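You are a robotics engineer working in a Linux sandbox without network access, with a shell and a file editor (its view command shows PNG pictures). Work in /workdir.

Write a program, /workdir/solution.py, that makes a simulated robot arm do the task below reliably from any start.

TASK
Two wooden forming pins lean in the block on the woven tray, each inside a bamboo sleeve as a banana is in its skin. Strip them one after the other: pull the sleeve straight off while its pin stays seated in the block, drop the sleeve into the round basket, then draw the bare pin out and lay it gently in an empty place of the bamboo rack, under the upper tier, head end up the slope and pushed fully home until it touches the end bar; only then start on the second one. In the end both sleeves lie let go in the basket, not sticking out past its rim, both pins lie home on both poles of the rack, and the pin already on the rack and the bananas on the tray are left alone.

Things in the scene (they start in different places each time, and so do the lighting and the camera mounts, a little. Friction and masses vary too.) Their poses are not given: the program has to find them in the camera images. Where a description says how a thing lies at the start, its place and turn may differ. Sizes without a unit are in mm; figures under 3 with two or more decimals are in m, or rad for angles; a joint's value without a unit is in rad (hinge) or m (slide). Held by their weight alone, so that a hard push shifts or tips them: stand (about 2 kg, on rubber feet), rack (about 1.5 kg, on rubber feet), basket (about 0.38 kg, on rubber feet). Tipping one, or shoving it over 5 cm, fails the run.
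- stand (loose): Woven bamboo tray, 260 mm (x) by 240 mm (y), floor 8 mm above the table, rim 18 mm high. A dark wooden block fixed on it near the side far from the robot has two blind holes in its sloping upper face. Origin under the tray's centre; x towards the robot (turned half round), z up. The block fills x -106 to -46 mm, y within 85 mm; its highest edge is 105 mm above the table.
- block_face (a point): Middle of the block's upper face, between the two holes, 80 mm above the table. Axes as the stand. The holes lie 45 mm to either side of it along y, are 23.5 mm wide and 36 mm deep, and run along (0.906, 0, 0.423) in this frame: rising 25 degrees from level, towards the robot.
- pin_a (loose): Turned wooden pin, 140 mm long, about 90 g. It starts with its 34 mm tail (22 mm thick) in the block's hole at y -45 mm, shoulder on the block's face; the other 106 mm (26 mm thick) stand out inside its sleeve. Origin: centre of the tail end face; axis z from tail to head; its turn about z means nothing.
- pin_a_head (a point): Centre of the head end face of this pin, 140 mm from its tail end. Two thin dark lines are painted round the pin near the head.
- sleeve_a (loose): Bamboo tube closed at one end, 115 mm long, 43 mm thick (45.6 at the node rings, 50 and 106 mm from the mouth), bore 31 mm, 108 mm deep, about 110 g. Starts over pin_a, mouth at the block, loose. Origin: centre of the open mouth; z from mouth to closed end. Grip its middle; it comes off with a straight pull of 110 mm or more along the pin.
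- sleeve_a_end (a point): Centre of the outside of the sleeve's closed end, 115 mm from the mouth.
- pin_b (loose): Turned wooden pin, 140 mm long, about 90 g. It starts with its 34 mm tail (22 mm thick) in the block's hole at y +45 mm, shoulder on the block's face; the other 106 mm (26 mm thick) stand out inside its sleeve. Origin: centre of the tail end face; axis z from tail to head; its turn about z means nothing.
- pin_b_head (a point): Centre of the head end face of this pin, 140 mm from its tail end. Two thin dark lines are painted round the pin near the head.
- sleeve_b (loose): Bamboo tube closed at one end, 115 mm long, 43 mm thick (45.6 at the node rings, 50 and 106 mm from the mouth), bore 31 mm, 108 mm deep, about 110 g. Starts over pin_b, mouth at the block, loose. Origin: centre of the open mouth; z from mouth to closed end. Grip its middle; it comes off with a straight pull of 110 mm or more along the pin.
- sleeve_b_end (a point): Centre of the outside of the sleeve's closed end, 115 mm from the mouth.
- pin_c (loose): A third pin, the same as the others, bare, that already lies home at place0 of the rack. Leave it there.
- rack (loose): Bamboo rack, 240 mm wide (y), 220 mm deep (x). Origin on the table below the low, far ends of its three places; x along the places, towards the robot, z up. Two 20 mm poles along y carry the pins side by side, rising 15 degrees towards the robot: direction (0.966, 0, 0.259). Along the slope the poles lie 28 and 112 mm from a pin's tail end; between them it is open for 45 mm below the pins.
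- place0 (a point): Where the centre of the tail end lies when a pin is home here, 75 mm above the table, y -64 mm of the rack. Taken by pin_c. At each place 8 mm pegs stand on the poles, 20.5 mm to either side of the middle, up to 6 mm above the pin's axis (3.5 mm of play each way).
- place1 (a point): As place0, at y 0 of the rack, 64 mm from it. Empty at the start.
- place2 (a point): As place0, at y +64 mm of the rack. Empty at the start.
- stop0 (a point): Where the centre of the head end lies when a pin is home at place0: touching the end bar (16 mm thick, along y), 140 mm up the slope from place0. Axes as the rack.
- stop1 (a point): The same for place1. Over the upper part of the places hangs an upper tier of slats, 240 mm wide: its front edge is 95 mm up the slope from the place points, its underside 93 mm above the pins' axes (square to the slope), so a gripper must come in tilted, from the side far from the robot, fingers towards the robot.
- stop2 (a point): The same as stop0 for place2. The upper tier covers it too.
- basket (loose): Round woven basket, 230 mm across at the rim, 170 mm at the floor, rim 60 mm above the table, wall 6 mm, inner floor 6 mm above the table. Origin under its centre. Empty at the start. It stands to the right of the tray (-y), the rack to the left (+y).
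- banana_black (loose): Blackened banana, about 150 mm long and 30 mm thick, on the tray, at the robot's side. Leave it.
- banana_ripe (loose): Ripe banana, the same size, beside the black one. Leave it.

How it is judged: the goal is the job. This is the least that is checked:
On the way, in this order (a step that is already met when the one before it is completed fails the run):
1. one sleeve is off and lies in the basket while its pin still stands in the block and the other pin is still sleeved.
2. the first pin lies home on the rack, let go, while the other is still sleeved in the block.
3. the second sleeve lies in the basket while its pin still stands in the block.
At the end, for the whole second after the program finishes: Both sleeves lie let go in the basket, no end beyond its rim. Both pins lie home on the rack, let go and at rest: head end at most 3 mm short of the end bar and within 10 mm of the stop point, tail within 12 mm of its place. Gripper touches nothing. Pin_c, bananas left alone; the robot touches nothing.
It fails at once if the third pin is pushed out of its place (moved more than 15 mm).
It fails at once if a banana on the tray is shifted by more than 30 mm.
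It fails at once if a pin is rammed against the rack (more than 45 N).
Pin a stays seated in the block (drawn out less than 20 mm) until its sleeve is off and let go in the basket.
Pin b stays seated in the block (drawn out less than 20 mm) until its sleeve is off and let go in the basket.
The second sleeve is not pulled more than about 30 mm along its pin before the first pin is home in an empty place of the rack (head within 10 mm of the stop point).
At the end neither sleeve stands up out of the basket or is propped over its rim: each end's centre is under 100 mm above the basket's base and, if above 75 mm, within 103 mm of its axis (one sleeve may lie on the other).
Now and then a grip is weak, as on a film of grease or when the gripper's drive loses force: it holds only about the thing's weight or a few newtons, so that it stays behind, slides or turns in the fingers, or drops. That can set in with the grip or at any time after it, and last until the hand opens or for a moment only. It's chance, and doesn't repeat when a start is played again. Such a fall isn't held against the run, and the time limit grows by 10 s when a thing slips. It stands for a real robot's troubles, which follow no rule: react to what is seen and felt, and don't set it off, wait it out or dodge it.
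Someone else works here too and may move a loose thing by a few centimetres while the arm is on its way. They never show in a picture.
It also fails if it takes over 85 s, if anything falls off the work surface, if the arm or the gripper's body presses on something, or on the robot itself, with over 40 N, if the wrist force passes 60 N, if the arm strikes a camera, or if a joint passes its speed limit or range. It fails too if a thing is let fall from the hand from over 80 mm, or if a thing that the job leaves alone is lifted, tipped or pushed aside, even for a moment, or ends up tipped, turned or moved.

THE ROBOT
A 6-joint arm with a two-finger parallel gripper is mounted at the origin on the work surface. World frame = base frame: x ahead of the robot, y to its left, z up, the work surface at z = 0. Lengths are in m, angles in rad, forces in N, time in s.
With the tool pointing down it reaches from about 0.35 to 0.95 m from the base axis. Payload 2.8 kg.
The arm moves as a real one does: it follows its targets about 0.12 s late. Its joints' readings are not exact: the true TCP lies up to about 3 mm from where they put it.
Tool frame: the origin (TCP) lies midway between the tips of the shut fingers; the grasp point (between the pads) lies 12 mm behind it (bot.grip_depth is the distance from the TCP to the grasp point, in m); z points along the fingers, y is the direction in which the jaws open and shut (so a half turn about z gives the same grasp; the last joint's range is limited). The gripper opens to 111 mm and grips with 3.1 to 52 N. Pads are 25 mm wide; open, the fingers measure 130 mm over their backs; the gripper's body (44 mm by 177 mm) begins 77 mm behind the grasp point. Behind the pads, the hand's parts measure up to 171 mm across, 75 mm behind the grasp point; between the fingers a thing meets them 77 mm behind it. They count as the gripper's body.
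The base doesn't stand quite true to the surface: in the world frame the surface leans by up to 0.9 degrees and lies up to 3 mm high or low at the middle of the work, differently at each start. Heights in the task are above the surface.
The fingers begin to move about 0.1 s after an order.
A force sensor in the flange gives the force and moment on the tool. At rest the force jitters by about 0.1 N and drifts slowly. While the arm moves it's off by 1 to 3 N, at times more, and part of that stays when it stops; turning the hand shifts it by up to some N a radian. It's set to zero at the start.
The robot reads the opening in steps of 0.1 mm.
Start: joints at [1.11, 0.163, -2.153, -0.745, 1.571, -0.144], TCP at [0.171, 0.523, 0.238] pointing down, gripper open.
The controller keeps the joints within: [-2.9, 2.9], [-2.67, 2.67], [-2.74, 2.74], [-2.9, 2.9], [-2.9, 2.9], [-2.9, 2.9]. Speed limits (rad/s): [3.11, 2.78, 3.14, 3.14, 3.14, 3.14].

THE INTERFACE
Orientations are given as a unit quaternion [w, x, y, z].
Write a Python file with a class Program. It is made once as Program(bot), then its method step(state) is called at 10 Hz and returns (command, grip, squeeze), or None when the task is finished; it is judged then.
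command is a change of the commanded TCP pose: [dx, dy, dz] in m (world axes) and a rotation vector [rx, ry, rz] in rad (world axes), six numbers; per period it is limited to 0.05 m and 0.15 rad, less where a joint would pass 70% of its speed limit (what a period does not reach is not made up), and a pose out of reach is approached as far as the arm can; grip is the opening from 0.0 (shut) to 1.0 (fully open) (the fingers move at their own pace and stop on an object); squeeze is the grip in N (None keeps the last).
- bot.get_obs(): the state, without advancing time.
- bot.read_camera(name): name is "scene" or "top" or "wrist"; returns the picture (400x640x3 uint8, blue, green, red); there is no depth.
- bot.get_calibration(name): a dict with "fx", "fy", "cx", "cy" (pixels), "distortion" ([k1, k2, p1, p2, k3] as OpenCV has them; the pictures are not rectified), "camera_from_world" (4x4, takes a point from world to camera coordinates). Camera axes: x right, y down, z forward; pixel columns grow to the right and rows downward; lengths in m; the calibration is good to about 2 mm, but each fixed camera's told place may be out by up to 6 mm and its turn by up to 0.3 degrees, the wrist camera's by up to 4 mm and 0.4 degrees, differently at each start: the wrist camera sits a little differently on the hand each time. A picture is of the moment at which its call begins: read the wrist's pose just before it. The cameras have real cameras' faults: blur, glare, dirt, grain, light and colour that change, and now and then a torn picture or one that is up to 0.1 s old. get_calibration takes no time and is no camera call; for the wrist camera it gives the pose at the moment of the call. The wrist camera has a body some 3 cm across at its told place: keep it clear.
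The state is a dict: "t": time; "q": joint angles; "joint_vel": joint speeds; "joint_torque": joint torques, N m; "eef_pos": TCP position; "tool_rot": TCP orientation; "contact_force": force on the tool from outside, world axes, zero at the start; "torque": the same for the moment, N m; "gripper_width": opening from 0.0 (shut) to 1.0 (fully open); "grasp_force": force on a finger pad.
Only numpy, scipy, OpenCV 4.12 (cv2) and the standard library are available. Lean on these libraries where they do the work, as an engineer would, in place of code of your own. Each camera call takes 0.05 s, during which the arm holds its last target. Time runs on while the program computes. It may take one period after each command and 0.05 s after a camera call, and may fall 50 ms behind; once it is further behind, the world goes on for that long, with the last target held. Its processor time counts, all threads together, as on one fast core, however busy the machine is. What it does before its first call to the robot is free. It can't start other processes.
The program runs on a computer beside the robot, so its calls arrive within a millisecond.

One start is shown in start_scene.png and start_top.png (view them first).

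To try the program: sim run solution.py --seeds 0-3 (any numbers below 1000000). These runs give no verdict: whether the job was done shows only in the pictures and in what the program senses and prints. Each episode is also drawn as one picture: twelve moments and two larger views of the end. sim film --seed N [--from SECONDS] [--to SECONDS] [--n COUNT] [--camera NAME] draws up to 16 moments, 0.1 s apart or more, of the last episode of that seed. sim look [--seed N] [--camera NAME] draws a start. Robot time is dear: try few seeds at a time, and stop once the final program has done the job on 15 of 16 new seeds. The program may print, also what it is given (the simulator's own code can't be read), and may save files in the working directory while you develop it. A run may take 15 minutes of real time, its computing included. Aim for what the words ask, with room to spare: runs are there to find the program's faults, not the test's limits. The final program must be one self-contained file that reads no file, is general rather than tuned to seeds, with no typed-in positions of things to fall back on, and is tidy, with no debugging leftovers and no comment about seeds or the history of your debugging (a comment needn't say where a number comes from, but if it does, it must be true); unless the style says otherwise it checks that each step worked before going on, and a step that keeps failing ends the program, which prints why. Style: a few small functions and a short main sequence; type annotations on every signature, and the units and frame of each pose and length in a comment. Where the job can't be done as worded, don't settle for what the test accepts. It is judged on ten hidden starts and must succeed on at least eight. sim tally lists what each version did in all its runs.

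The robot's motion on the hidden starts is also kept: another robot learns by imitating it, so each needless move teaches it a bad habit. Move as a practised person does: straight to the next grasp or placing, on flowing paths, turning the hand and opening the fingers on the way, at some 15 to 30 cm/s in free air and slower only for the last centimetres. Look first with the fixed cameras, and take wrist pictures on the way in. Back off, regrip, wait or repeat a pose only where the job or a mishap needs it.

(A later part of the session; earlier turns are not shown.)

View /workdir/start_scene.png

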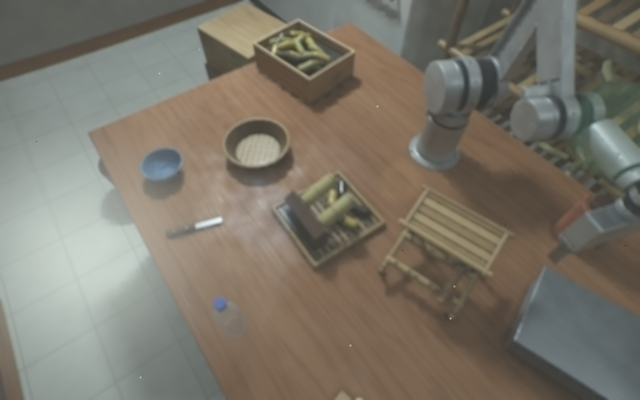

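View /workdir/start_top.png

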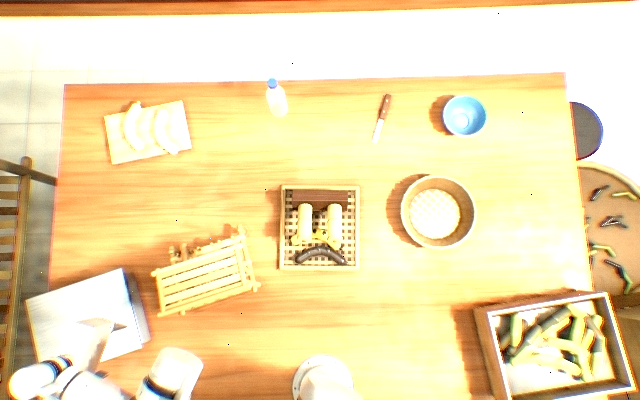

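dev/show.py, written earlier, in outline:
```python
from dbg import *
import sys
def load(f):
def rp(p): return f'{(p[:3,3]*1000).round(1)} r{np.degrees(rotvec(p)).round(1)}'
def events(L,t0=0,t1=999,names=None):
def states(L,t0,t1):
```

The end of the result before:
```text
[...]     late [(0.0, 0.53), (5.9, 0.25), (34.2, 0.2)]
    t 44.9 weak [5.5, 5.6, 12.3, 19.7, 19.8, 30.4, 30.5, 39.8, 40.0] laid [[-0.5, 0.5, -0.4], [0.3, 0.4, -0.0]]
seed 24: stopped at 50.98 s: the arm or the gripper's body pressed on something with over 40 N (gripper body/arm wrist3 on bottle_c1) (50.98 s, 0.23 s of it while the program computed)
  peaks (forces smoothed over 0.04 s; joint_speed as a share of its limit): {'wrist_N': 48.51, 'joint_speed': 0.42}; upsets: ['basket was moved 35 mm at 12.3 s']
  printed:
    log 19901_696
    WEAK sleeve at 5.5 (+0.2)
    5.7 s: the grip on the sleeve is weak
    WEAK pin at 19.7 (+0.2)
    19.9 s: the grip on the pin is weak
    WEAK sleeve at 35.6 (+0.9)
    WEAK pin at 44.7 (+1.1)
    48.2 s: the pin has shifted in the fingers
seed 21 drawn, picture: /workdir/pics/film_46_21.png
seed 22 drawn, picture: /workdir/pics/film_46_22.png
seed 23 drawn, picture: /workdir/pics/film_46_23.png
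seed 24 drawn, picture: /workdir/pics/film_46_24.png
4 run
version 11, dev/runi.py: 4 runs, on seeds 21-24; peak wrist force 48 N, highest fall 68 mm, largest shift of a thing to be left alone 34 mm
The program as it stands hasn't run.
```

```bash
cd /workdir/dev && python3 show.py e 19901_693 5 24 | grep -v -e stand -e rack -e ' basket'; python3 show.py e 19901_693 54 66 | grep -v -e stand -e rack -e ' basket'; python3 show.py e 19901_696 43 52| grep -v -e stand -e rack; python3 show.py s 19901_696 47.5 52; python3 show.py e 19902_695 9 14 | grep -v basket;  python3 show.py s 19902_695 11.8 13
```

View /workdir/pics/film_46_22.png

View /workdir/pics/film_46_24.png

```text
5.05 DROP_IN_BASKET sleeve
5.20 in_hand #12 q0.54 n48 [0.8 0.1 0.4] r[0.  0.7 0. ]
5.45 in_hand #13 q0.54 n50 [0.7 0.2 0.6] r[-0.   0.6 -0. ]
5.70 in_hand #14 q0.35 n67 [9.8 0.1 0. ] r[ 0.   0.1 -0. ]
5.80 RECOVER sleeve
6.25 in_hand #16 q0.38 n69 [ 1.1 -0.   1.4] r[-0.   0.2 -0. ]
6.25 in_hand #17 q0.37 n69 [ 1.3 -0.   1.1] r[-0.   0.5 -0.1]
6.25 in_hand #18 q0.38 n69 [ 1.4 -0.   0.9] r[-0.   0.6 -0.1]
6.25 RELEASE sleeve
6.80 TAKE_FROM_BLOCK sleeve
6.95 in_hole #19 q0.36 n113 [44.5 -0.1  4.7] r[0.  5.8 0. ]
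7.20 in_hole #20 q0.36 n113 [44.7 -0.1  4.7] r[0.  5.8 0. ]
7.45 in_hole #21 q0.39 n130 [45.6  0.2  3.8] r[0.  5.9 0.1]
7.70 in_hole #22 q0.42 n155 [45.8  0.3  0.6] r[-0.   3.2 -0.2]
7.95 in_hole #23 q0.46 n155 [45.7  0.3 -0. ] r[ 0.   3.5 -0. ]
8.20 in_hole #24 q0.47 n155 [45.  -0.3  5.1] r[0.  5.6 0.2]
8.45 in_hole #25 q0.44 n155 [45.7  0.5  0.3] r[-0.   2.7 -0.4]
8.70 in_hole #26 q0.37 n132 [45.7  0.5  1.1] r[-0.   2.8 -0.4]
8.95 in_hole #27 q0.29 n106 [45.9 -0.9  5.9] r[0.  1.4 0.1]
9.20 in_hole #28 q0.36 n107 [44.4 -0.2  4.6] r[-0.   5.5 -0.1]
9.30 GRIP sleeve
9.90 DROP_IN_BASKET sleeve
10.05 in_hand #29 q0.29 n65 [-1.9 -0.3 -2.7] r[0.  0.  0.1]
10.30 in_hand #30 q0.29 n68 [ 1.6 -0.1 -1.1] r[-0.   0.7 -0. ]
10.55 in_hand #31 q0.30 n68 [ 1.4 -0.  -0.8] r[-0.   0.3 -0. ]
10.80 in_hand #32 q0.26 n68 [ 0.5  0.1 -0.8] r[-0.  -0.1  0.1]
11.05 in_hand #33 q0.31 n68 [ 0.4  0.3 -0.4] r[-0.  -0.1  0. ]
11.30 in_hand #34 q0.36 n68 [ 1.4  0.1 -0.8] r[ 0.   0.7 -0. ]
11.55 in_hand #35 q0.35 n68 [ 0.6  0.1 -1.1] r[-0.  -0.4  0. ]
11.80 in_hand #36 q0.14 n122 [26.2  0.2 26.8] r[  0.  -43.1  -0. ]
12.05 in_hand #37 q0.25 n61 [-7.8  0.1 -1.6] r[  0. -41.  -0.]
12.30 in_hand #38 q0.27 n68 [-2.4  0.3  0.9] r[  0.  -40.2  -0. ]
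12.30 RECOVER sleeve
12.70 in_hand #39 q0.22 n67 [-2.1  0.  -2.3] r[ -0.  -39.8   0. ]
12.70 in_hand #40 q0.22 n67 [-1.9 -0.2 -3.9] r[ -0.  -40.7   0. ]
12.70 in_hand #41 q0.24 n67 [-2.1  0.1 -2.1] r[ -0.  -39.9   0. ]
12.70 DROP_IN_BASKET sleeve
13.00 in_hand #42 q0.23 n67 [-2.1 -0.1 -2.6] r[ -0.  -39.6   0.1]
13.25 in_hand #43 q0.22 n67 [-2.2  0.  -2.2] r[ -0.  -39.4   0.1]
13.50 in_hand #44 q0.21 n67 [-2.  -0.  -2.4] r[ -0.  -39.5   0.1]
13.75 in_hand #45 q0.18 n67 [-2.1 -0.  -2.8] r[ -0.  -39.5   0.1]
14.00 in_hand #46 q0.16 n67 [-2.   0.  -2.8] r[ -0.  -39.6   0. ]
14.25 in_hand #47 q0.16 n67 [-2.   0.1 -2. ] r[ -0.  -39.4   0. ]
14.25 RECOVER sleeve
14.65 in_hand #48 q0.19 n67 [-1.8  0.3 -2. ] r[ -0.  -39.6   0. ]
14.65 in_hand #49 q0.18 n67 [-1.9  0.1 -1.9] r[ -0.  -39.4   0. ]
14.65 in_hand #50 q0.20 n67 [-2.   0.4 -1.6] r[  0.  -39.5  -0. ]
14.65 DROP_IN_BASKET sleeve
14.95 in_hand #51 q0.19 n67 [-2.   0.  -2.2] r[ -0.  -39.1   0. ]
15.20 in_hand #52 q0.19 n67 [-1.9  0.1 -2.7] r[ -0.  -39.4   0. ]
15.45 in_hand #53 q0.18 n67 [-2.  -0.1 -2.8] r[ -0.  -39.2   0.1]
15.70 in_hand #54 q0.24 n67 [-1.9 -0.  -3.3] r[ -0.  -39.4   0. ]
15.95 in_hand #55 q0.24 n68 [-0.9  0.  -1.7] r[ -0.  -39.4   0. ]
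16.20 in_hand #56 q0.23 n67 [-1.8  0.2 -1.3] r[ -0.  -39.2   0. ]
16.45 in_hand #57 q0.27 n67 [-2.1  0.1 -2.1] r[ -0.  -39.2   0. ]
16.70 in_hand #58 q0.27 n67 [-2.2 -0.  -2.5] r[ -0.  -39.1   0.1]
16.95 in_hand #59 q0.27 n67 [-2.2  0.  -2.2] r[ -0.  -39.1   0. ]
17.15 RELEASE sleeve
17.45 in_basket #60 q0.57 n84 [ 450.9 -435.4   26.5] yaw 163.7 tilt [ 1.1 -0.3]
17.45 TAKE_FROM_BLOCK pin
19.25 in_hole #61 q0.16 n10 [ 8.3  0.  -2.6] r[0.  7.  0.1]
19.50 in_hole #62 q0.10 n104 [27.7  0.  -1.7] r[0.  6.9 0.5]
19.75 in_hole #63 q0.09 n100 [0.4 0.  0.6] r[-0.  -0.2  0. ]
20.00 in_hole #64 q0.15 n95 [-0.5 -0.4  0.1] r[-0.  -0.3 -1. ]
20.25 in_hole #65 q0.10 n97 [-0.5 -0.2  0.1] r[ 0.  -0.1 -0.4]
20.50 in_hole #66 q0.09 n88 [ 1.6 -0.1 -2.9] r[-0.   7.1 -0.4]
20.75 in_hole #67 q0.03 n84 [0.1 0.2 0.1] r[ 0.  -0.1  0.4]
20.85 RECOVER pin
21.30 FIND pin
23.40 in_hole #69 q0.20 n100 [0.2 0.1 0. ] r[-0.  -0.1  0.2]
23.40 _rods #69 q0.09 n132 [450.4  62.4  43.2] yaw 5.9 tilt [0.4 0. ]
23.40 _rods #69 q0.09 n132 [446.4  63.2  34.8] yaw 4.3 tilt [-9.5 -0.9]
23.40 _rods #69 q0.09 n113 [460.   56.6  82.1] yaw 11.2 tilt [27.3  2.2]
23.40 _rods #69 q0.08 n135 [557.8  74.9  38.5] yaw 183.4 tilt [-15.   -1.3]
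54.10 in_hand #132 q0.35 n67 [0.3 0.2 1. ] r[-0.   0.2  0. ]
54.35 in_hand #133 q0.35 n67 [0.8 0.1 0.8] r[-0.   0.7 -0. ]
54.45 RECOVER sleeve
54.90 in_hand #135 q0.39 n67 [ 0.9 -0.1  0.8] r[-0.   0.1 -0. ]
54.90 in_hand #136 q0.39 n67 [ 0.8 -0.1  0.8] r[-0.  0. -0.]
54.90 in_hand #137 q0.39 n66 [ 0.5 -0.   0.7] r[ 0.  -0.3 -0. ]
54.90 RELEASE sleeve
55.45 TAKE_FROM_BLOCK sleeve
55.60 in_hole #138 q0.39 n123 [76.5  0.6  1.6] r[-0.   8.  -0.6]
55.85 in_hole #139 q0.40 n123 [75.   0.6  1.7] r[-0.   7.7 -0.4]
56.10 in_hole #140 q0.41 n145 [75.   0.6  0.8] r[-0.   8.1 -0.4]
56.35 in_hole #141 q0.41 n155 [76.6  0.4  1. ] r[-0.   8.7 -0.2]
56.60 in_hole #142 q0.42 n155 [75.3  0.4  0.8] r[-0.   8.6 -0.1]
56.85 in_hole #143 q0.45 n155 [75.8  0.4  1. ] r[-0.   8.8 -0. ]
57.10 in_hole #144 q0.45 n155 [78.   0.3  0.9] r[-0.   9.2 -0.3]
57.35 in_hole #145 q0.42 n151 [76.1  0.4  1.3] r[-0.   8.6 -0.2]
57.60 in_hole #146 q0.41 n116 [75.8  0.1  1.8] r[-0.   7.6 -0.4]
57.85 in_hole #147 q0.37 n105 [76.6  0.4  1.6] r[-0.   7.7 -0.3]
58.10 in_hole #148 q0.34 n103 [77.2  0.5  1.4] r[-0.   7.7 -0.4]
58.20 GRIP sleeve
58.80 DROP_IN_BASKET sleeve
58.95 in_hand #149 q0.28 n67 [ 0.4  0.  -0.6] r[-0.  -0.3  0. ]
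59.20 in_hand #150 q0.27 n64 [-2.6  0.  -0.9] r[-0.  -0.5  0. ]
59.45 in_hand #151 q0.34 n66 [ 0.7  0.1 -0.1] r[-0.  -0.8  0. ]
59.70 in_hand #152 q0.35 n66 [ 0.7  0.1 -0.1] r[-0.  -0.7  0.1]
59.95 in_hand #153 q0.36 n65 [-2.3  0.1  0.2] r[-0.  0.  0.]
60.20 in_hand #154 q0.38 n66 [0.3 0.3 0.1] r[-0.  -1.2  0. ]
60.20 in_basket #154 q0.14 n99 [ 395.2 -397.9   26.3] yaw 133.6 tilt [ 0.2 -0.2]
60.45 in_hand #155 q0.38 n66 [ 0.6  0.3 -0.1] r[-0. -1.  0.]
60.45 in_basket #155 q0.41 n55 [ 450.1 -436.8   24.6] yaw 164.7 tilt [-0.2  0.1]
60.70 in_hand #156 q0.36 n66 [0.7 0.2 0.2] r[-0.  -0.9  0. ]
60.70 in_basket #156 q0.43 n120 [ 450.5 -436.9   26.1] yaw 164.1 tilt [-0.5  0.1]
60.95 in_hand #157 q0.28 n65 [-4.   0.8  2.2] r[-0.  -0.3 -0. ]
61.20 in_hand #158 q0.35 n66 [ 0.2  0.1 -0.5] r[ 0.  -1.7  0. ]
61.20 in_basket #158 q0.48 n101 [ 451.  -446.7   22.6] yaw 162.6 tilt [ 0.3 -0.1]
61.45 in_hand #159 q0.38 n66 [0.1 0.2 0.1] r[-0.  -1.6  0. ]
61.45 in_basket #159 q0.56 n74 [ 451.4 -435.6   28.1] yaw 163.1 tilt [ 2.1 -0.6]
61.70 in_hand #160 q0.41 n66 [0.  0.4 0.2] r[ 0.  -1.6 -0. ]
61.70 in_basket #160 q0.52 n76 [ 451.1 -436.3   25.3] yaw 162.8 tilt [ 2.3 -0.7]
61.95 in_hand #161 q0.40 n66 [0.3 0.4 0.2] r[ 0.  -1.2 -0. ]
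61.95 in_basket #161 q0.52 n74 [ 451.7 -435.2   28.6] yaw 162.8 tilt [ 2.4 -0.7]
62.15 RELEASE sleeve
62.45 in_basket #162 q0.33 n116 [ 453.7 -386.6   26.4] yaw 161.7 tilt [ 1.7 -0.5]
62.45 TAKE_FROM_BLOCK pin
63.95 in_hole #165 q0.10 n65 [0.7 0.  2.9] r[0.  3.3 0.3]
64.20 in_hole #166 q0.10 n81 [ 0.5  0.  -0. ] r[-0.  -0.   0.1]
64.45 in_hole #167 q0.10 n90 [ 0.6 -0.1  0. ] r[ 0.   0.1 -0.1]
64.70 in_hole #168 q0.04 n83 [-2.4 -0.1 -0.1] r[-0.   0.1 -0.1]
64.95 in_hole #169 q0.04 n84 [-0.   0.3  0.1] r[-0.  -0.   0.4]
65.05 RECOVER pin
65.50 FIND pin
43.53 LAY_ON_RACK pin
43.68 in_hand #134 q0.16 n18 [ 2.8 -0.   2.4] r[-0.   0.5 -0. ]
43.93 in_hand #135 q0.44 n24 [12.1  0.4 -1. ] r[ -0.  -12.7  -0.1]
44.18 in_hand #136 q0.24 n44 [12.  -0.1  2.1] r[0. 1. 0.]
44.43 in_hand #137 q0.25 n67 [ 6.8  0.1 -0.8] r[-0.  -0.7 -0.1]
44.68 in_hand #138 q0.24 n67 [ 6.9 -0.1 -1.5] r[-0.  -0.7 -0.1]
44.93 in_hand #139 q0.38 n61 [ 3.5 -0.1 -5. ] r[  0.  -13.1   0.1]
45.18 in_hand #140 q0.37 n61 [ 4.   0.1 -4.8] r[  0.  -10.2   0. ]
45.43 in_hand #141 q0.28 n72 [12.   0.1 -2.8] r[-0.  -0.4 -0.1]
45.68 in_hand #142 q0.29 n71 [11.3 -0.1 -3.4] r[-0.  -0.5 -0.1]
45.93 in_hand #143 q0.36 n62 [ 4.4  0.1 -4.4] r[-0.  -9.4 -0.1]
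46.18 in_hand #144 q0.27 n68 [ 7.2  0.2 -0.7] r[-0.1 -0.9 -0.2]
46.43 in_hand #145 q0.49 n61 [ 4.2  0.4 -3.6] r[-0.  -9.4 -0.1]
46.68 in_hand #146 q0.43 n61 [ 4.2  0.3 -4. ] r[-0.  -9.6 -0.1]
46.93 in_hand #147 q0.23 n72 [10.2  0.2 -1.1] r[-0.1 -0.6 -0.2]
47.18 in_hand #148 q0.26 n72 [12.4 -0.  -3.4] r[-0.  -0.4 -0.1]
47.43 in_hand #149 q0.31 n71 [12.2 -0.1 -3.2] r[-0.  -0.7 -0.1]
47.68 in_hand #150 q0.45 n59 [ 3.5  0.  -8.6] r[  0.  -14.1   0.1]
47.93 in_hand #151 q0.27 n68 [ 7.1 -0.  -1.1] r[-0.  -0.7 -0.1]
48.18 in_hand #152 q0.42 n59 [ 3.4 -0.1 -8.8] r[  0.  -14.2   0.1]
48.18 RECOVER pin
48.58 in_hand #153 q0.40 n60 [ 3.5 -0.  -8.3] r[  0.  -14.    0.1]
48.58 in_hand #154 q0.39 n59 [ 3.5 -0.  -8.4] r[  0.  -14.    0.1]
48.58 in_hand #155 q0.40 n60 [ 3.5 -0.  -8.5] r[  0.  -14.1   0.1]
48.58 LAY_ON_RACK pin
48.58 SET_DOWN pin
47.53 [550.8 245.3 103.4] [-2.5 -1.2 -1.6] F [ 1.9  2.2 -0.7] w25.9 g3.1 cpu12
47.68 [548.6 244.9 102.6] [-4.4 -1.6 -4.5] F [ 1.7  2.6 -1.3] w25.9 g3.1 cpu151
47.78 [547.7 244.7 102.4] [-6.4 -2.  -7.5] F [ 2.4  2.2 -1. ] w25.9 g3.1 cpu11
47.93 [546.7 244.5 100.7] [-5.1 -1.5 -8.6] F [ 2.5  1.9 -1.6] w25.9 g3.1 cpu166
48.03 [544.1 243.7  98.2] [-1.2 -0.5 -6.3] F [ 1.9  2.7 -0.8] w25.9 g3.1 cpu12
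48.18 [541.7 243.1  93.2] [ 1.1  0.2 -1.4] F [ 2.   2.5 -0.7] w25.9 g3.1 cpu87
48.28 [541.4 243.   91.6] [1.4 0.3 0.2] F [ 1.8  1.5 -0.5] w25.9 g3.1 cpu0
48.38 [541.5 243.   91.3] [1.3 0.3 0.5] F [ 1.4  2.3 -0.4] w25.9 g3.1 cpu0
48.48 [541.6 243.3  91.4] [ 1.2 -0.   0.5] F [ 2.   1.7 -0.1] w25.9 g3.1 cpu0
48.58 [541.5 243.8  91.4] [ 2.4 -0.3  2.4] F [ 2.   2.4 -0.3] w25.9 g3.1 cpu358
48.83 [541.6 243.9  91.4] [5.4 0.2 7.3] F [ 1.8  2.4 -1.1] w25.9 g3.1 cpu0
48.93 [544.  244.3  93. ] [10.6  1.3 14.3] F [ 1.6  2.5 -1.8] w25.9 g3.1 cpu0
49.03 [547.4 245.3  97.5] [19.7  3.  20.9] F [ 0.6  2.8 -1.4] w25.9 g3.1 cpu1
49.13 [554.5 247.1 106.6] [30.4  4.9 24.4] F [ 0.2  1.6 -2.5] w25.9 g3.1 cpu0
49.23 [567.6 250.7 120.7] [38.   5.2 22. ] F [ 1.1  0.7 -1.1] w25.9 g3.1 cpu0
49.33 [584.8 255.3 134.7] [43.4  2.3 17.1] F [ 1.6  1.7 -0.3] w25.9 g3.1 cpu0
49.43 [604.6 260.5 146.3] [46.2 -4.9 10.6] F [ 0.6  2.1 -1. ] w25.9 g3.1 cpu0
49.53 [626.1 263.8 154.4] [ 47.3 -14.8   2.9] F [ 1.   2.1 -1. ] w25.9 g3.1 cpu0
49.63 [647.7 262.4 158.4] [ 48.2 -23.3  -4. ] F [ 2.7  2.3 -0.3] w25.9 g3.1 cpu0
49.73 [667.5 256.1 157.8] [ 51.  -28.9  -8.4] F [ 0.6  2.5 -2.4] w25.9 g3.1 cpu1
49.83 [691.8 247.2 157.1] [ 49.3 -32.1 -12.7] F [ 1.1  2.6 -2. ] w25.9 g3.1 cpu0
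49.93 [717.6 236.6 156.8] [ 46.  -33.3 -17.4] F [0.9 3.  0.2] w25.9 g3.1 cpu0
50.03 [740.2 224.6 152.7] [ 44.3 -32.4 -19.1] F [ 2.3  3.  -1.4] w25.9 g3.1 cpu1
50.13 [762.7 212.8 147.9] [ 38.7 -29.6 -22. ] F [ 0.7  1.4 -0.3] w25.9 g3.1 cpu0
50.23 [783.6 201.6 142. ] [ 29.1 -24.4 -26.6] F [ 1.2  2.8 -0.5] w25.9 g3.1 cpu2
50.33 [800.8 192.  134.1] [ 17.5 -17.7 -32. ] F [ 0.4  2.7 -0.7] w25.9 g3.1 cpu0
50.43 [812.7 185.1 123.4] [  7.2 -11.7 -36.5] F [ 1.8  1.8 -0.8] w25.9 g3.1 cpu0
50.53 [819.2 181.3 110.2] [  0.7  -7.9 -39.2] F [ 1.2  2.7 -0.3] w25.9 g3.1 cpu0
50.63 [821.8 180.   95.3] [ -1.9  -6.6 -39.1] F [ 1.6  1.9 -0.7] w25.9 g3.1 cpu1
50.73 [822.2 179.9  79.3] [ -2.3  -6.5 -35.8] F [ 1.  3. -0.] w25.9 g3.1 cpu1
50.83 [821.2 178.2  62. ] [ -1.4  -4.8 -28.5] F [ 1.   4.  -0.4] w25.9 g3.1 cpu0
50.93 [820.4 176.1  46.6] [ -0.5  -2.7 -20.4] F [ 0.4  2.1 -1.5] w25.9 g3.1 cpu1
9.38 DROP_IN_BASKET sleeve
9.53 in_hand #26 q0.50 n49 [ 0.3  0.3 -1.9] r[-0.   0.1 -0.1]
9.78 in_hand #27 q0.45 n52 [ 0.5  0.3 -1.7] r[-0.   0.  -0.1]
10.03 in_hand #28 q0.36 n63 [ 9.9  0.1 -2.1] r[-0.  -0.4 -0.1]
10.28 in_hand #29 q0.35 n67 [ 0.5  0.1 -2.3] r[-0.  -0.4 -0. ]
10.53 in_hand #30 q0.29 n68 [ 1.4  0.4 -0. ] r[ 0.   0.9 -0. ]
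10.78 in_hand #31 q0.31 n68 [ 0.7  0.1 -1.3] r[-0.   0.2 -0. ]
11.03 in_hand #32 q0.42 n68 [ 0.8  0.2 -1.4] r[-0.  -0.3  0. ]
11.28 in_hand #33 q0.42 n68 [ 0.5  0.2 -1.6] r[ 0.  -0.6  0. ]
11.53 in_hand #34 q0.50 n67 [ 1.7  0.1 -1. ] r[0.  0.8 0. ]
11.78 in_hand #35 q0.45 n68 [ 1.   0.1 -1.4] r[ 0.  -0.2  0.1]
12.03 in_hand #36 q0.36 n68 [ 0.7  0.3 -0.7] r[-0.  -0.4  0.1]
12.28 in_hand #37 q0.34 n68 [ 0.4  0.7 -0.5] r[-0.  -0.6  0. ]
12.53 in_hand #38 q0.48 n67 [0.8 0.5 1.5] r[ 0.  -0.4  0. ]
12.78 in_hand #39 q0.39 n67 [0.6 0.4 1.5] r[ 0.  -0.5  0. ]
13.03 in_hand #40 q0.39 n67 [0.7 0.8 1.9] r[ 0.  -0.3 -0. ]
13.28 in_hand #41 q0.37 n68 [0.9 0.4 1.2] r[ 0.  -0.3  0.1]
13.53 in_hand #42 q0.43 n67 [0.6 0.5 1.5] r[-0.  -0.5  0. ]
13.78 in_hand #43 q0.48 n67 [0.7 0.5 1.6] r[-0.  -0.4  0.1]
11.88 [423.2 -98.4 202.3] [ 24.4 -50.6  -7.9] F [-3.9 -7.3 -1. ] w43.1 g25.0 cpu17
12.03 [ 435.5 -126.   198.2] [ 22.8 -45.8  -9.8] F [-4.8 -5.5 -2.5] w43.1 g25.0 cpu36
12.12 [ 445.5 -145.   196.4] [ 23.3 -49.4 -15.1] F [-4.8 -5.9 -1.2] w43.1 g25.0 cpu18
12.28 [ 456.7 -172.   187.6] [ 22.8 -44.9 -13.7] F [-4.4 -6.  -1.2] w43.2 g14.0 cpu49
12.38 [ 466.4 -191.2  184. ] [ 23.8 -48.2 -17.4] F [-5.4 -6.9 -0.8] w42.6 g50.0 cpu13
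12.53 [ 477.7 -217.4  172.8] [ 23.3 -44.6 -13.6] F [-4.5 -6.2 -1.7] w42.6 g50.0 cpu62
12.62 [ 487.8 -236.2  169.2] [ 23.8 -48.4 -17.4] F [-4.3 -7.2 -0.6] w42.6 g50.0 cpu13
12.78 [ 499.2 -262.5  158. ] [ 31.2 -39.4 -11.1] F [-5.6 -6.7 -2. ] w42.6 g50.0 cpu63
12.88 [ 510.  -280.8  154.6] [ 38.5 -34.8 -13.7] F [-4.8 -7.3 -0.8] w42.6 g50.0 cpu14
```

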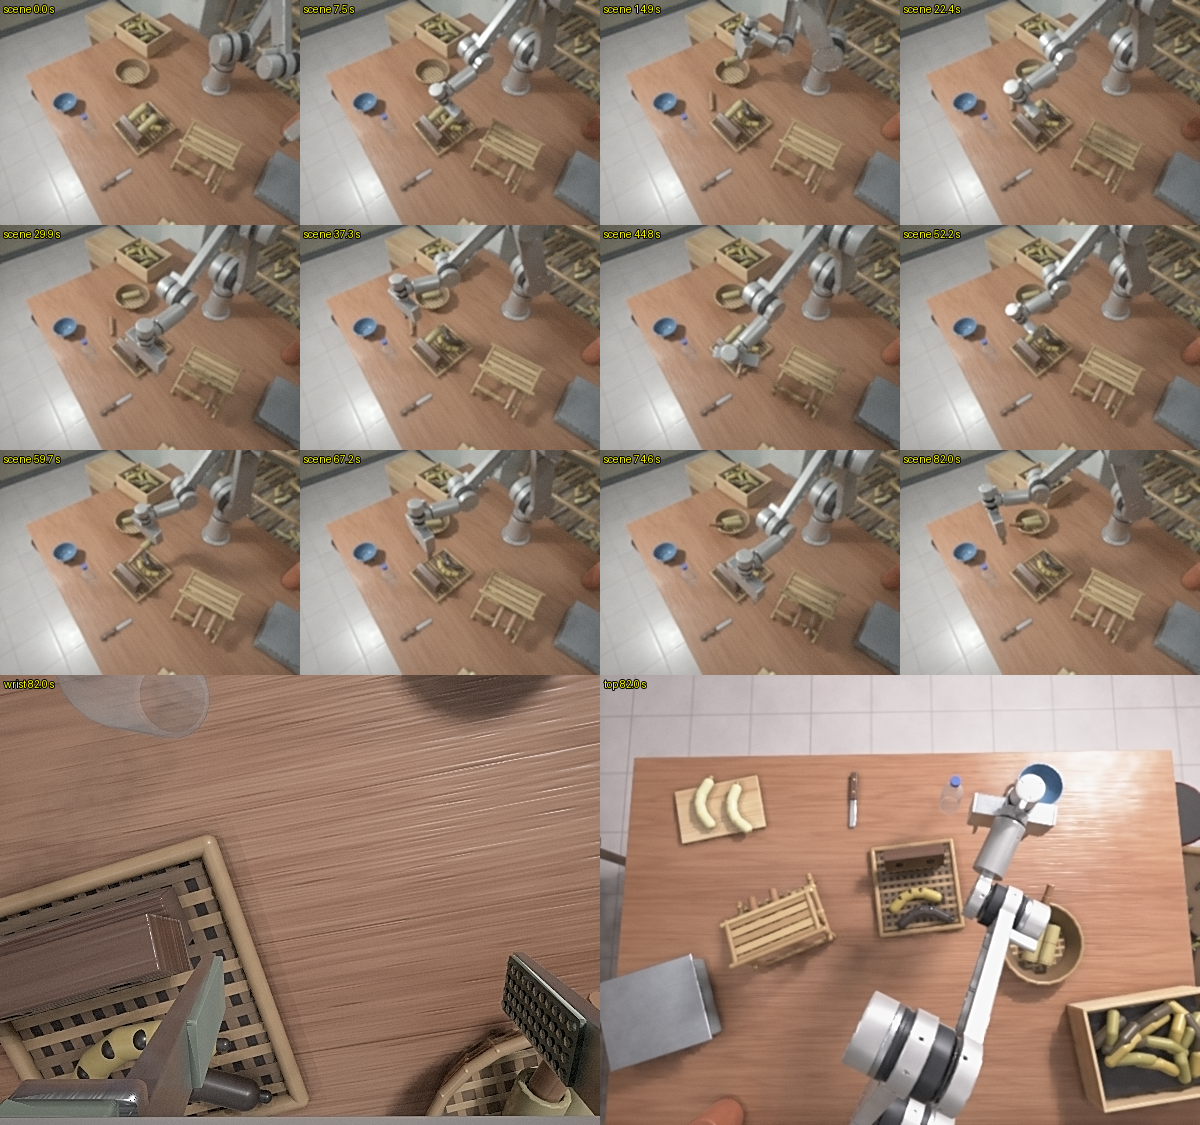

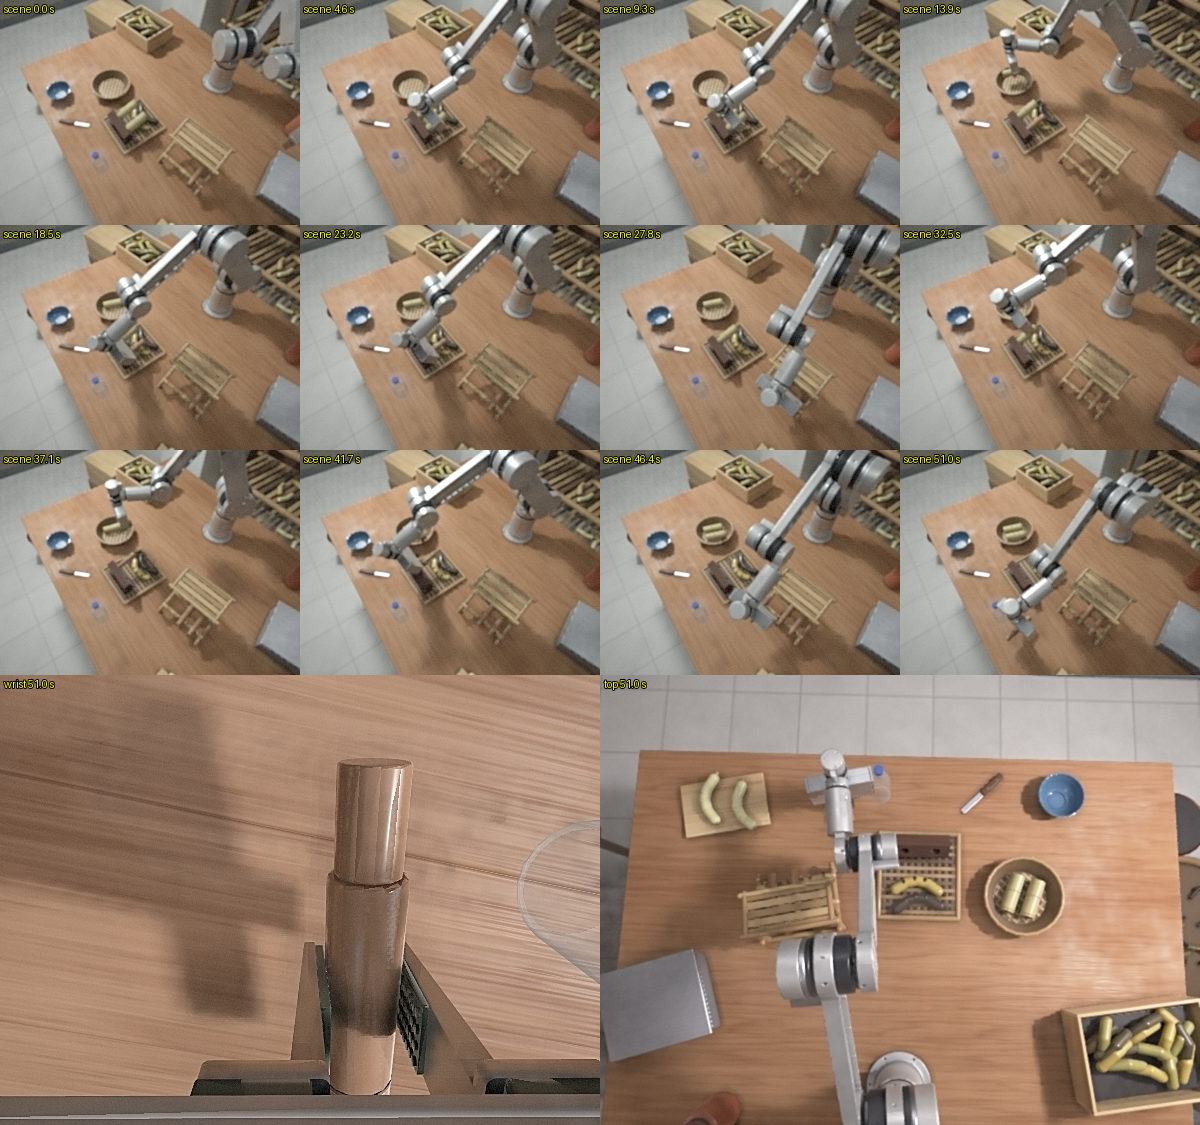

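```bash
cd /workdir/dev && python3 show.py e 19901_696 40 44 in_hole GRIP; python3 show.py s 19901_696 42.3 45; python3 show.py p 19901_696 129 131 132 133 134 135 136 138 139; cat > t15.py <<'E'
from show import *
for f in sorted(glob.glob('/workdir/data/run_1[89]*')):
    L=load(f[18:-4]);row=[];hand=[];out=[]
    for t,n,i,a in L['ev']:
        if n=='in_hole' and a['q']>.2 and a['n']>25:
            r=a['rel'];row.append(f"{r[0,3]*1000:.0f}/{np.degrees(rotvec(r))[1]:.0f}(n{a['n']})" if abs(r[0,3])>.004 or abs(rotvec(r)[1])>.04 else '.')
        if n=='GRIP': out.append(a[0][0]+':'+''.join(row)[-60:]);row=[]
    print(f[18:-4],*out)
E
python3 t15.py
```

View /workdir/pics/z.png

```text
40.28 in_hole #124 q0.27 n33 [ 0.1 -0.1  0.1] r[0.  0.3 0.6]
40.53 in_hole #125 q0.27 n100 [-0.  -0.7  0.8] r[0.  0.2 0.7]
40.78 in_hole #126 q0.28 n99 [-0.  -0.2 -0. ] r[-0.   0.3  0.4]
41.03 in_hole #127 q0.43 n101 [-1.  -0.   0.4] r[ 0.  -0.4  0.3]
41.28 in_hole #128 q0.50 n83 [-0.6  0.1 -0.1] r[-0.   0.2  0.1]
41.53 in_hole #129 q0.40 n82 [-2.5  1.2 -0.2] r[-0.   0.8 -0.6]
41.78 in_hole #130 q0.50 n81 [-1.8  0.3  0.2] r[-0.  -0.  -0.1]
42.03 in_hole #131 q0.38 n71 [-0. -0. -0.] r[ 0.  -0.1  0. ]
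42.28 in_hole #132 q0.39 n68 [10.2  0.3  3.1] r[0.  7.4 0.2]
42.53 in_hole #133 q0.49 n45 [9.1 0.7 3.4] r[0.  7.1 0.1]
42.93 GRIP pin
42.38 [628.2 -87.4  85.3] [-4.  -2.2 -3.2] F [2.8 1.6 0.6] w58.1 g0.0 cpu15
42.53 [625.1 -86.7  81.9] [-5.3 -3.3 -1. ] F [ 2.9  2.5 -0.5] w58.1 g0.0 cpu76
42.63 [624.5 -86.5  78.7] [-6.8 -3.7  1.7] F [3.4 2.2 0.8] w58.1 g0.0 cpu0
42.73 [618.6 -86.   72.8] [-2.  -4.3  7.3] F [ 1.7  2.1 -1. ] w58.1 g0.0 cpu0
42.83 [616.1 -86.4  75.5] [-0.1 -4.   4.5] F [ 2.2  2.1 -0.1] w58.1 g0.0 cpu2
42.93 [616.1 -86.8  77.6] [ 0.2 -3.5  3. ] F [ 3.3  2.3 -0.7] w58.1 g0.0 cpu0
43.03 [615.4 -87.3  77.4] [ 1.3 -3.   3.9] F [ 2.6  2.8 -1. ] w58.1 g0.0 cpu0
43.13 [615.6 -88.3  78.3] [ 1.4 -2.   3.7] F [ 2.4  2.3 -0.2] w50.4 g0.0 cpu0
43.23 [615.9 -89.1  79.4] [ 1.4 -1.3  3.3] F [ 2.3  1.6 -0.9] w38.6 g0.0 cpu0
43.33 [616.2 -89.5  80.5] [ 1.4 -0.9  2.8] F [ 1.7  0.4 -1.3] w26.4 g0.6 cpu0
43.43 [616.4 -89.7  81.4] [ 1.1 -0.7  1.9] F [ 1.3  2.5 -2.8] w25.4 g25.0 cpu1
43.53 [616.4 -89.6  81.8] [ 0.  -0.8  2.1] F [ 2.   1.8 -3.4] w25.4 g25.0 cpu26
43.68 [616.5 -89.6  82.7] [-3.8 -0.8  3.1] F [ 1.7  1.8 -4.2] w25.4 g25.0 cpu97
43.78 [617.  -89.7  84.2] [-11.6  -0.7   5.3] F [ 2.7  1.5 -5.1] w25.4 g25.0 cpu17
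43.93 [614.4 -90.4  88.3] [-20.   -0.1   6.7] F [ 3.2  2.9 -5.5] w25.4 g25.0 cpu108
44.03 [605.4 -89.7  89.9] [-23.9  -0.6  11.9] F [ 3.8  1.6 -1.6] w25.4 g25.0 cpu13
44.18 [593.7 -90.   97.9] [-22.6   3.1  11.7] F [ 4.6  0.8 -4.7] w25.4 g25.0 cpu99
44.28 [582.7 -89.1 102.2] [-16.5  10.3  16.1] F [ 2.9  1.7 -1.2] w25.4 g25.0 cpu9
44.43 [571.9 -86.9 113.7] [-4.1 22.1 14.5] F [ 2.8  2.9 -1. ] w25.4 g25.0 cpu125
44.53 [569.9 -83.9 120.4] [ 4.2 37.5 18.4] F [ 3.   0.7 -1.2] w25.4 g25.0 cpu10
44.68 [566.6 -65.6 128.9] [17.  40.4 20.4] F [ 2.3  1.4 -2.4] w25.4 g25.0 cpu105
44.78 [571.  -48.9 136.3] [22.2 45.3 21.7] F [ 1.5  2.7 -0.8] w25.9 g3.1 cpu11
44.93 [583.2 -23.6 149.8] [19.9 42.1 14.4] F [ 1.4  1.6 -1.8] w25.9 g3.1 cpu114
18183_7648 s:........ p:......... s:......... p:......... p:
18183_7650 s:......... p:.......... s:......... p:......... p:
18183_7651 s:......... p:....... s:......... p:........ p:
18184_7647 s:........ p:........ s:......... p:........ p:
18474_10188 s:......... p:......... s:......... p:.........
18474_10192 s:......... p:........ s:..........
18474_10198 s:......... p:........ s:........ p:.........
18475_10191 s:......... p:.....-5/1(n79).. s:......... p:......... p:
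19005_6195 s:......... p:......... s:.......... p:........
19005_6197 s:........ s: p:......... s:.......... p:..........
19005_6201 s:........ p:......... s:......... p:......... p:
19005_6207 s:......... s: p:........ p: s:.......... p:.........
19350_4960 s:.........
19350_4962 s:........ p:........ p:
19350_4965 s:........ s: p:........11/7(n47)
19350_4967 s:......... p:......... p:8)20/7(n112)19/7(n110)19/7(n108)19/7(n101)19/7(n77)19/7(n62) s:......... p:.........
19901_693 s:........ s:46/4(n155)45/6(n155)46/3(n155)46/3(n132)46/1(n106)44/6(n107) p:19/-0(n37) s:.......... s:76/9(n155)78/9(n155)76/9(n151)76/8(n116)77/8(n105)77/8(n103)
19901_696 s:......... s:.......... p:......... p:(n102)10/1(n104)10/4(n104)9/1(n90)9/3(n73)12/3(n69)10/7(n63) s:......... p:........10/7(n68)9/7(n45)
19902_692 s:......... s:...-0/3(n140).-0/3(n140)0/2(n140).... p:........ p:n106)13/3(n106)13/3(n102)20/7(n90)23/7(n69)1/7(n55)31/7(n51) s:......... p:........
19902_695 s:......... s:......... p:......... s:........ p:........
```

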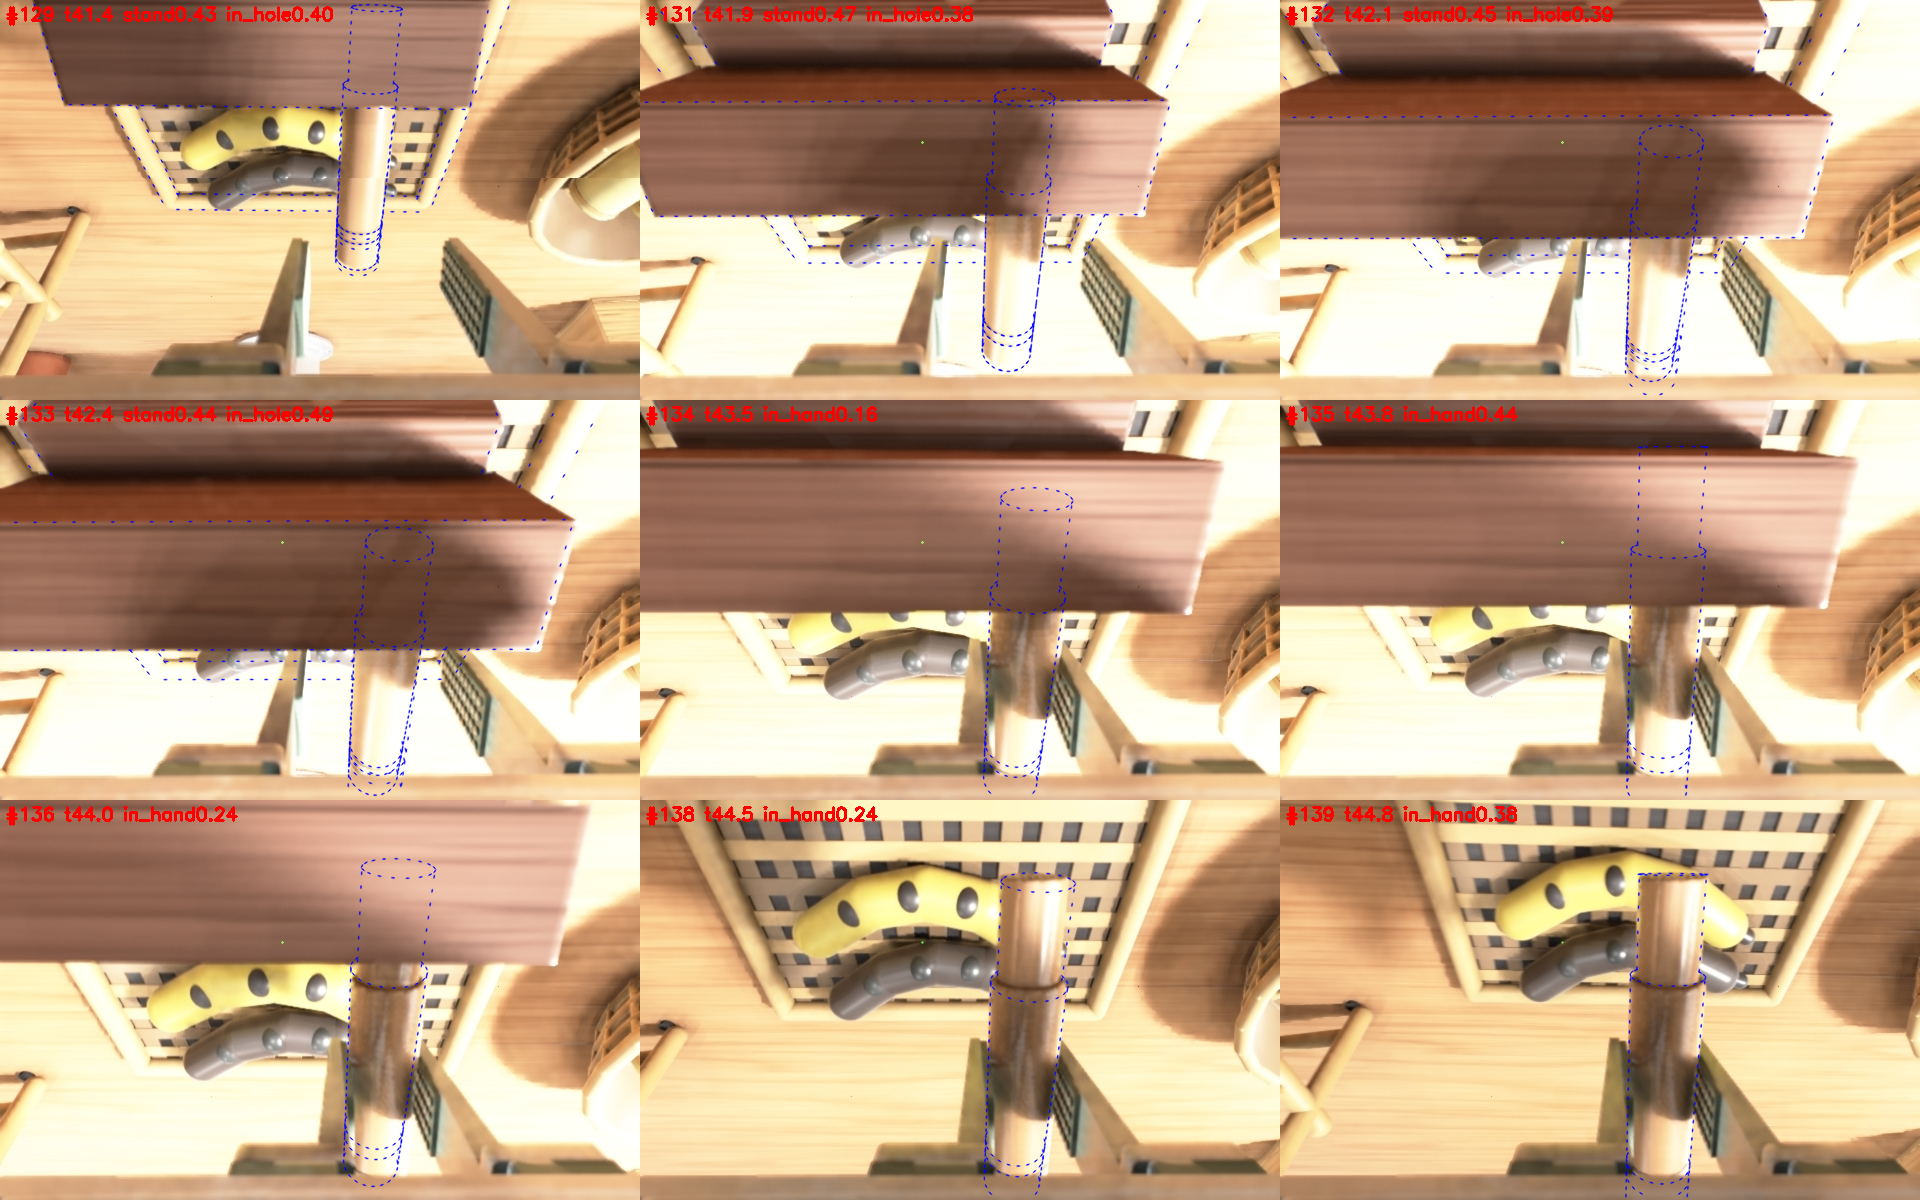

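```bash
cd /workdir/dev && cat > t16.py <<'E'
from show import *
def cap(L):
    rays=[]
    for i in(0,1):
        n,s,c,b=L['pics'][i];im=cv2.GaussianBlur(cv2.imdecode(b,1),(0,0),1).astype(float);K=np.array([[c['fx'],0,c['cx']],[0,c['fy'],c['cy']],[0,0,1]]);C=np.array(c['camera_from_world'])
        blue=(im[...,0]-im[...,1])/(im.sum(2)+60);rays.append((K@C[:3],blue))
    g=np.mgrid[.7:1:.004,-.3:.4:.004,.13:.26:.004].reshape(3,-1).T;sc=np.inf
    for P,blue in rays:
        u=np.c_[g,np.ones(len(g))]@P.T;u=np.clip((u[:,:2]/u[:,2:]).round().astype(int),0,[639,399]);sc=np.minimum(sc,blue[u[:,1],u[:,0]])
    return g[np.argsort(-sc)[:10]].mean(0),sc.max()
for f in sorted(glob.glob('/workdir/data/run_1[6-9]*')):
    L=load(f[18:-4]);c,q=cap(L);S=[a['pose'] for t,n,i,a in L['ev'] if n=='stand'][0];R=[a['pose'] for t,n,i,a in L['ev'] if n=='rack'][0]
    tend=min([t for t,n,i,a in L['ev'] if n in('FIND','SET_DOWN')]+[99]);ax=np.c_[np.tile(c[:2],(20,1)),np.linspace(0,c[2],20)];rad=np.where(ax[:,2]<c[2]-.04,.033,.016);best={}
    for s in L['st']:
        if s['t']>tend: break
        T=toolpose(s);p=apply(inv(T),ax)
        d=dict(cam=np.linalg.norm(p-(.082,-.023,-.145),axis=1)-.022,body=np.linalg.norm(np.maximum(np.abs(p-(0,0,-.13))-(.022,.089,.042),0),axis=1),wrist=np.linalg.norm(p-(0,0,-.232),axis=1)-.06)
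        for k,v in d.items(): best[k]=min(best.get(k,(9,0)),((v-rad).min(),s['t']))
    print(f[18:-4],(c*1000).round(),f'{q:.2f} stand',(S[:2,3]*1000).round(),'rack',(R[:2,3]*1000).round(),*[f'{k} {v*1000:.0f}@{t:.0f}' for k,(v,t) in best.items()])
E
python3 t16.py
```

```text
16802_15264 [872. 125. 184.] 0.16 stand [561. -88.] rack [541. 280.] cam 112@36 body 159@18 wrist 141@18
16812_15270 [807. 176. 181.] 0.07 stand [530.  50.] rack [506. 378.] cam 62@13 body 123@17 wrist 90@14
16818_15266 [ 886. -149.  180.] 0.12 stand [534. -38.] rack [503. 315.] cam 143@33 body 200@14 wrist 151@33
16843_15262 [ 870. -202.  182.] 0.11 stand [550.  37.] rack [533. 397.] cam 147@30 body 185@32 wrist 192@35
17154_13651 [852. 100. 190.] 0.16 stand [584.  56.] rack [552. 409.] cam 30@15 body 100@14 wrist 55@15
17200_13656 [866. 112. 177.] 0.16 stand [499. -22.] rack [508. 350.] cam 207@4 body 278@5 wrist 254@5
17436_10511 [894. 105. 175.] 0.09 stand [552. -56.] rack [502. 286.] cam 138@17 body 179@17 wrist 164@17
17436_10512 [830. 195. 181.] 0.18 stand [516.  -8.] rack [528. 328.] cam 76@16 body 139@17 wrist 124@17
17436_10515 [ 838. -195.  189.] 0.08 stand [591.  15.] rack [583. 400.] cam 209@12 body 186@13 wrist 221@15
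17436_10516 [850. 158. 175.] 0.16 stand [587. -25.] rack [556. 335.] cam 70@17 body 113@14 wrist 125@17
18183_7648 [ 855. -214.  194.] 0.14 stand [535.  92.] rack [522. 423.] cam 156@31 body 208@31 wrist 218@31
18183_7650 [831. 105. 181.] 0.13 stand [609.   4.] rack [571. 376.] cam 10@14 body 67@14 wrist 49@16
18183_7651 [ 845. -227.  187.] 0.17 stand [535. 103.] rack [515. 438.] cam 226@31 body 231@32 wrist 239@32
18184_7647 [844. 168. 186.] 0.15 stand [603. -66.] rack [545. 291.] cam 60@37 body 127@15 wrist 117@37
18474_10188 [831. 105. 181.] 0.13 stand [609.   4.] rack [571. 376.] cam 9@14 body 67@14 wrist 49@15
18474_10192 [ 830. -131.  171.] 0.12 stand [515. -50.] rack [502. 301.] cam 147@14 body 164@14 wrist 148@14
18474_10198 [ 834. -186.  175.] 0.06 stand [ 558. -125.] rack [518. 248.] cam 48@32 body 117@32 wrist 72@33
18475_10191 [ 845. -227.  187.] 0.17 stand [535. 103.] rack [515. 438.] cam 226@31 body 231@32 wrist 238@32
19005_6195 [ 830. -131.  171.] 0.12 stand [515. -50.] rack [502. 301.] cam 98@33 body 161@33 wrist 114@34
19005_6197 [875. 131. 185.] 0.07 stand [563. -11.] rack [577. 341.] cam 93@19 body 129@38 wrist 135@17
19005_6201 [ 836. -144.  187.] 0.09 stand [591. -70.] rack [566. 275.] cam 26@33 body 96@14 wrist 52@34
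19005_6207 [ 840. -120.  188.] 0.11 stand [ 558. -111.] rack [548. 237.] cam 54@36 body 125@15 wrist 76@36
19350_4960 [820. 126. 196.] 0.07 stand [548. -40.] rack [533. 323.] cam 135@5 body 175@5 wrist 181@5
19350_4962 [ 820. -147.  176.] 0.16 stand [564. -17.] rack [554. 371.] cam 163@13 body 133@14 wrist 154@16
19350_4965 [862.  81. 191.] 0.14 stand [609. -40.] rack [602. 318.] cam 96@4 body 166@4 wrist 151@5
19350_4967 [886. 129. 181.] 0.14 stand [493. -23.] rack [481. 346.] cam 175@14 body 216@14 wrist 197@14
19901_693 [ 820. -147.  176.] 0.16 stand [564. -17.] rack [554. 371.] cam 157@21 body 120@21 wrist 147@21
19901_696 [862.  81. 191.] 0.14 stand [609. -40.] rack [602. 318.] cam 39@18 body 96@18 wrist 73@19
19902_692 [820. 126. 196.] 0.07 stand [548. -40.] rack [533. 323.] cam 71@46 body 106@19 wrist 112@46
19902_695 [886. 129. 181.] 0.14 stand [493. -23.] rack [481. 346.] cam 176@18 body 217@18 wrist 198@18
```

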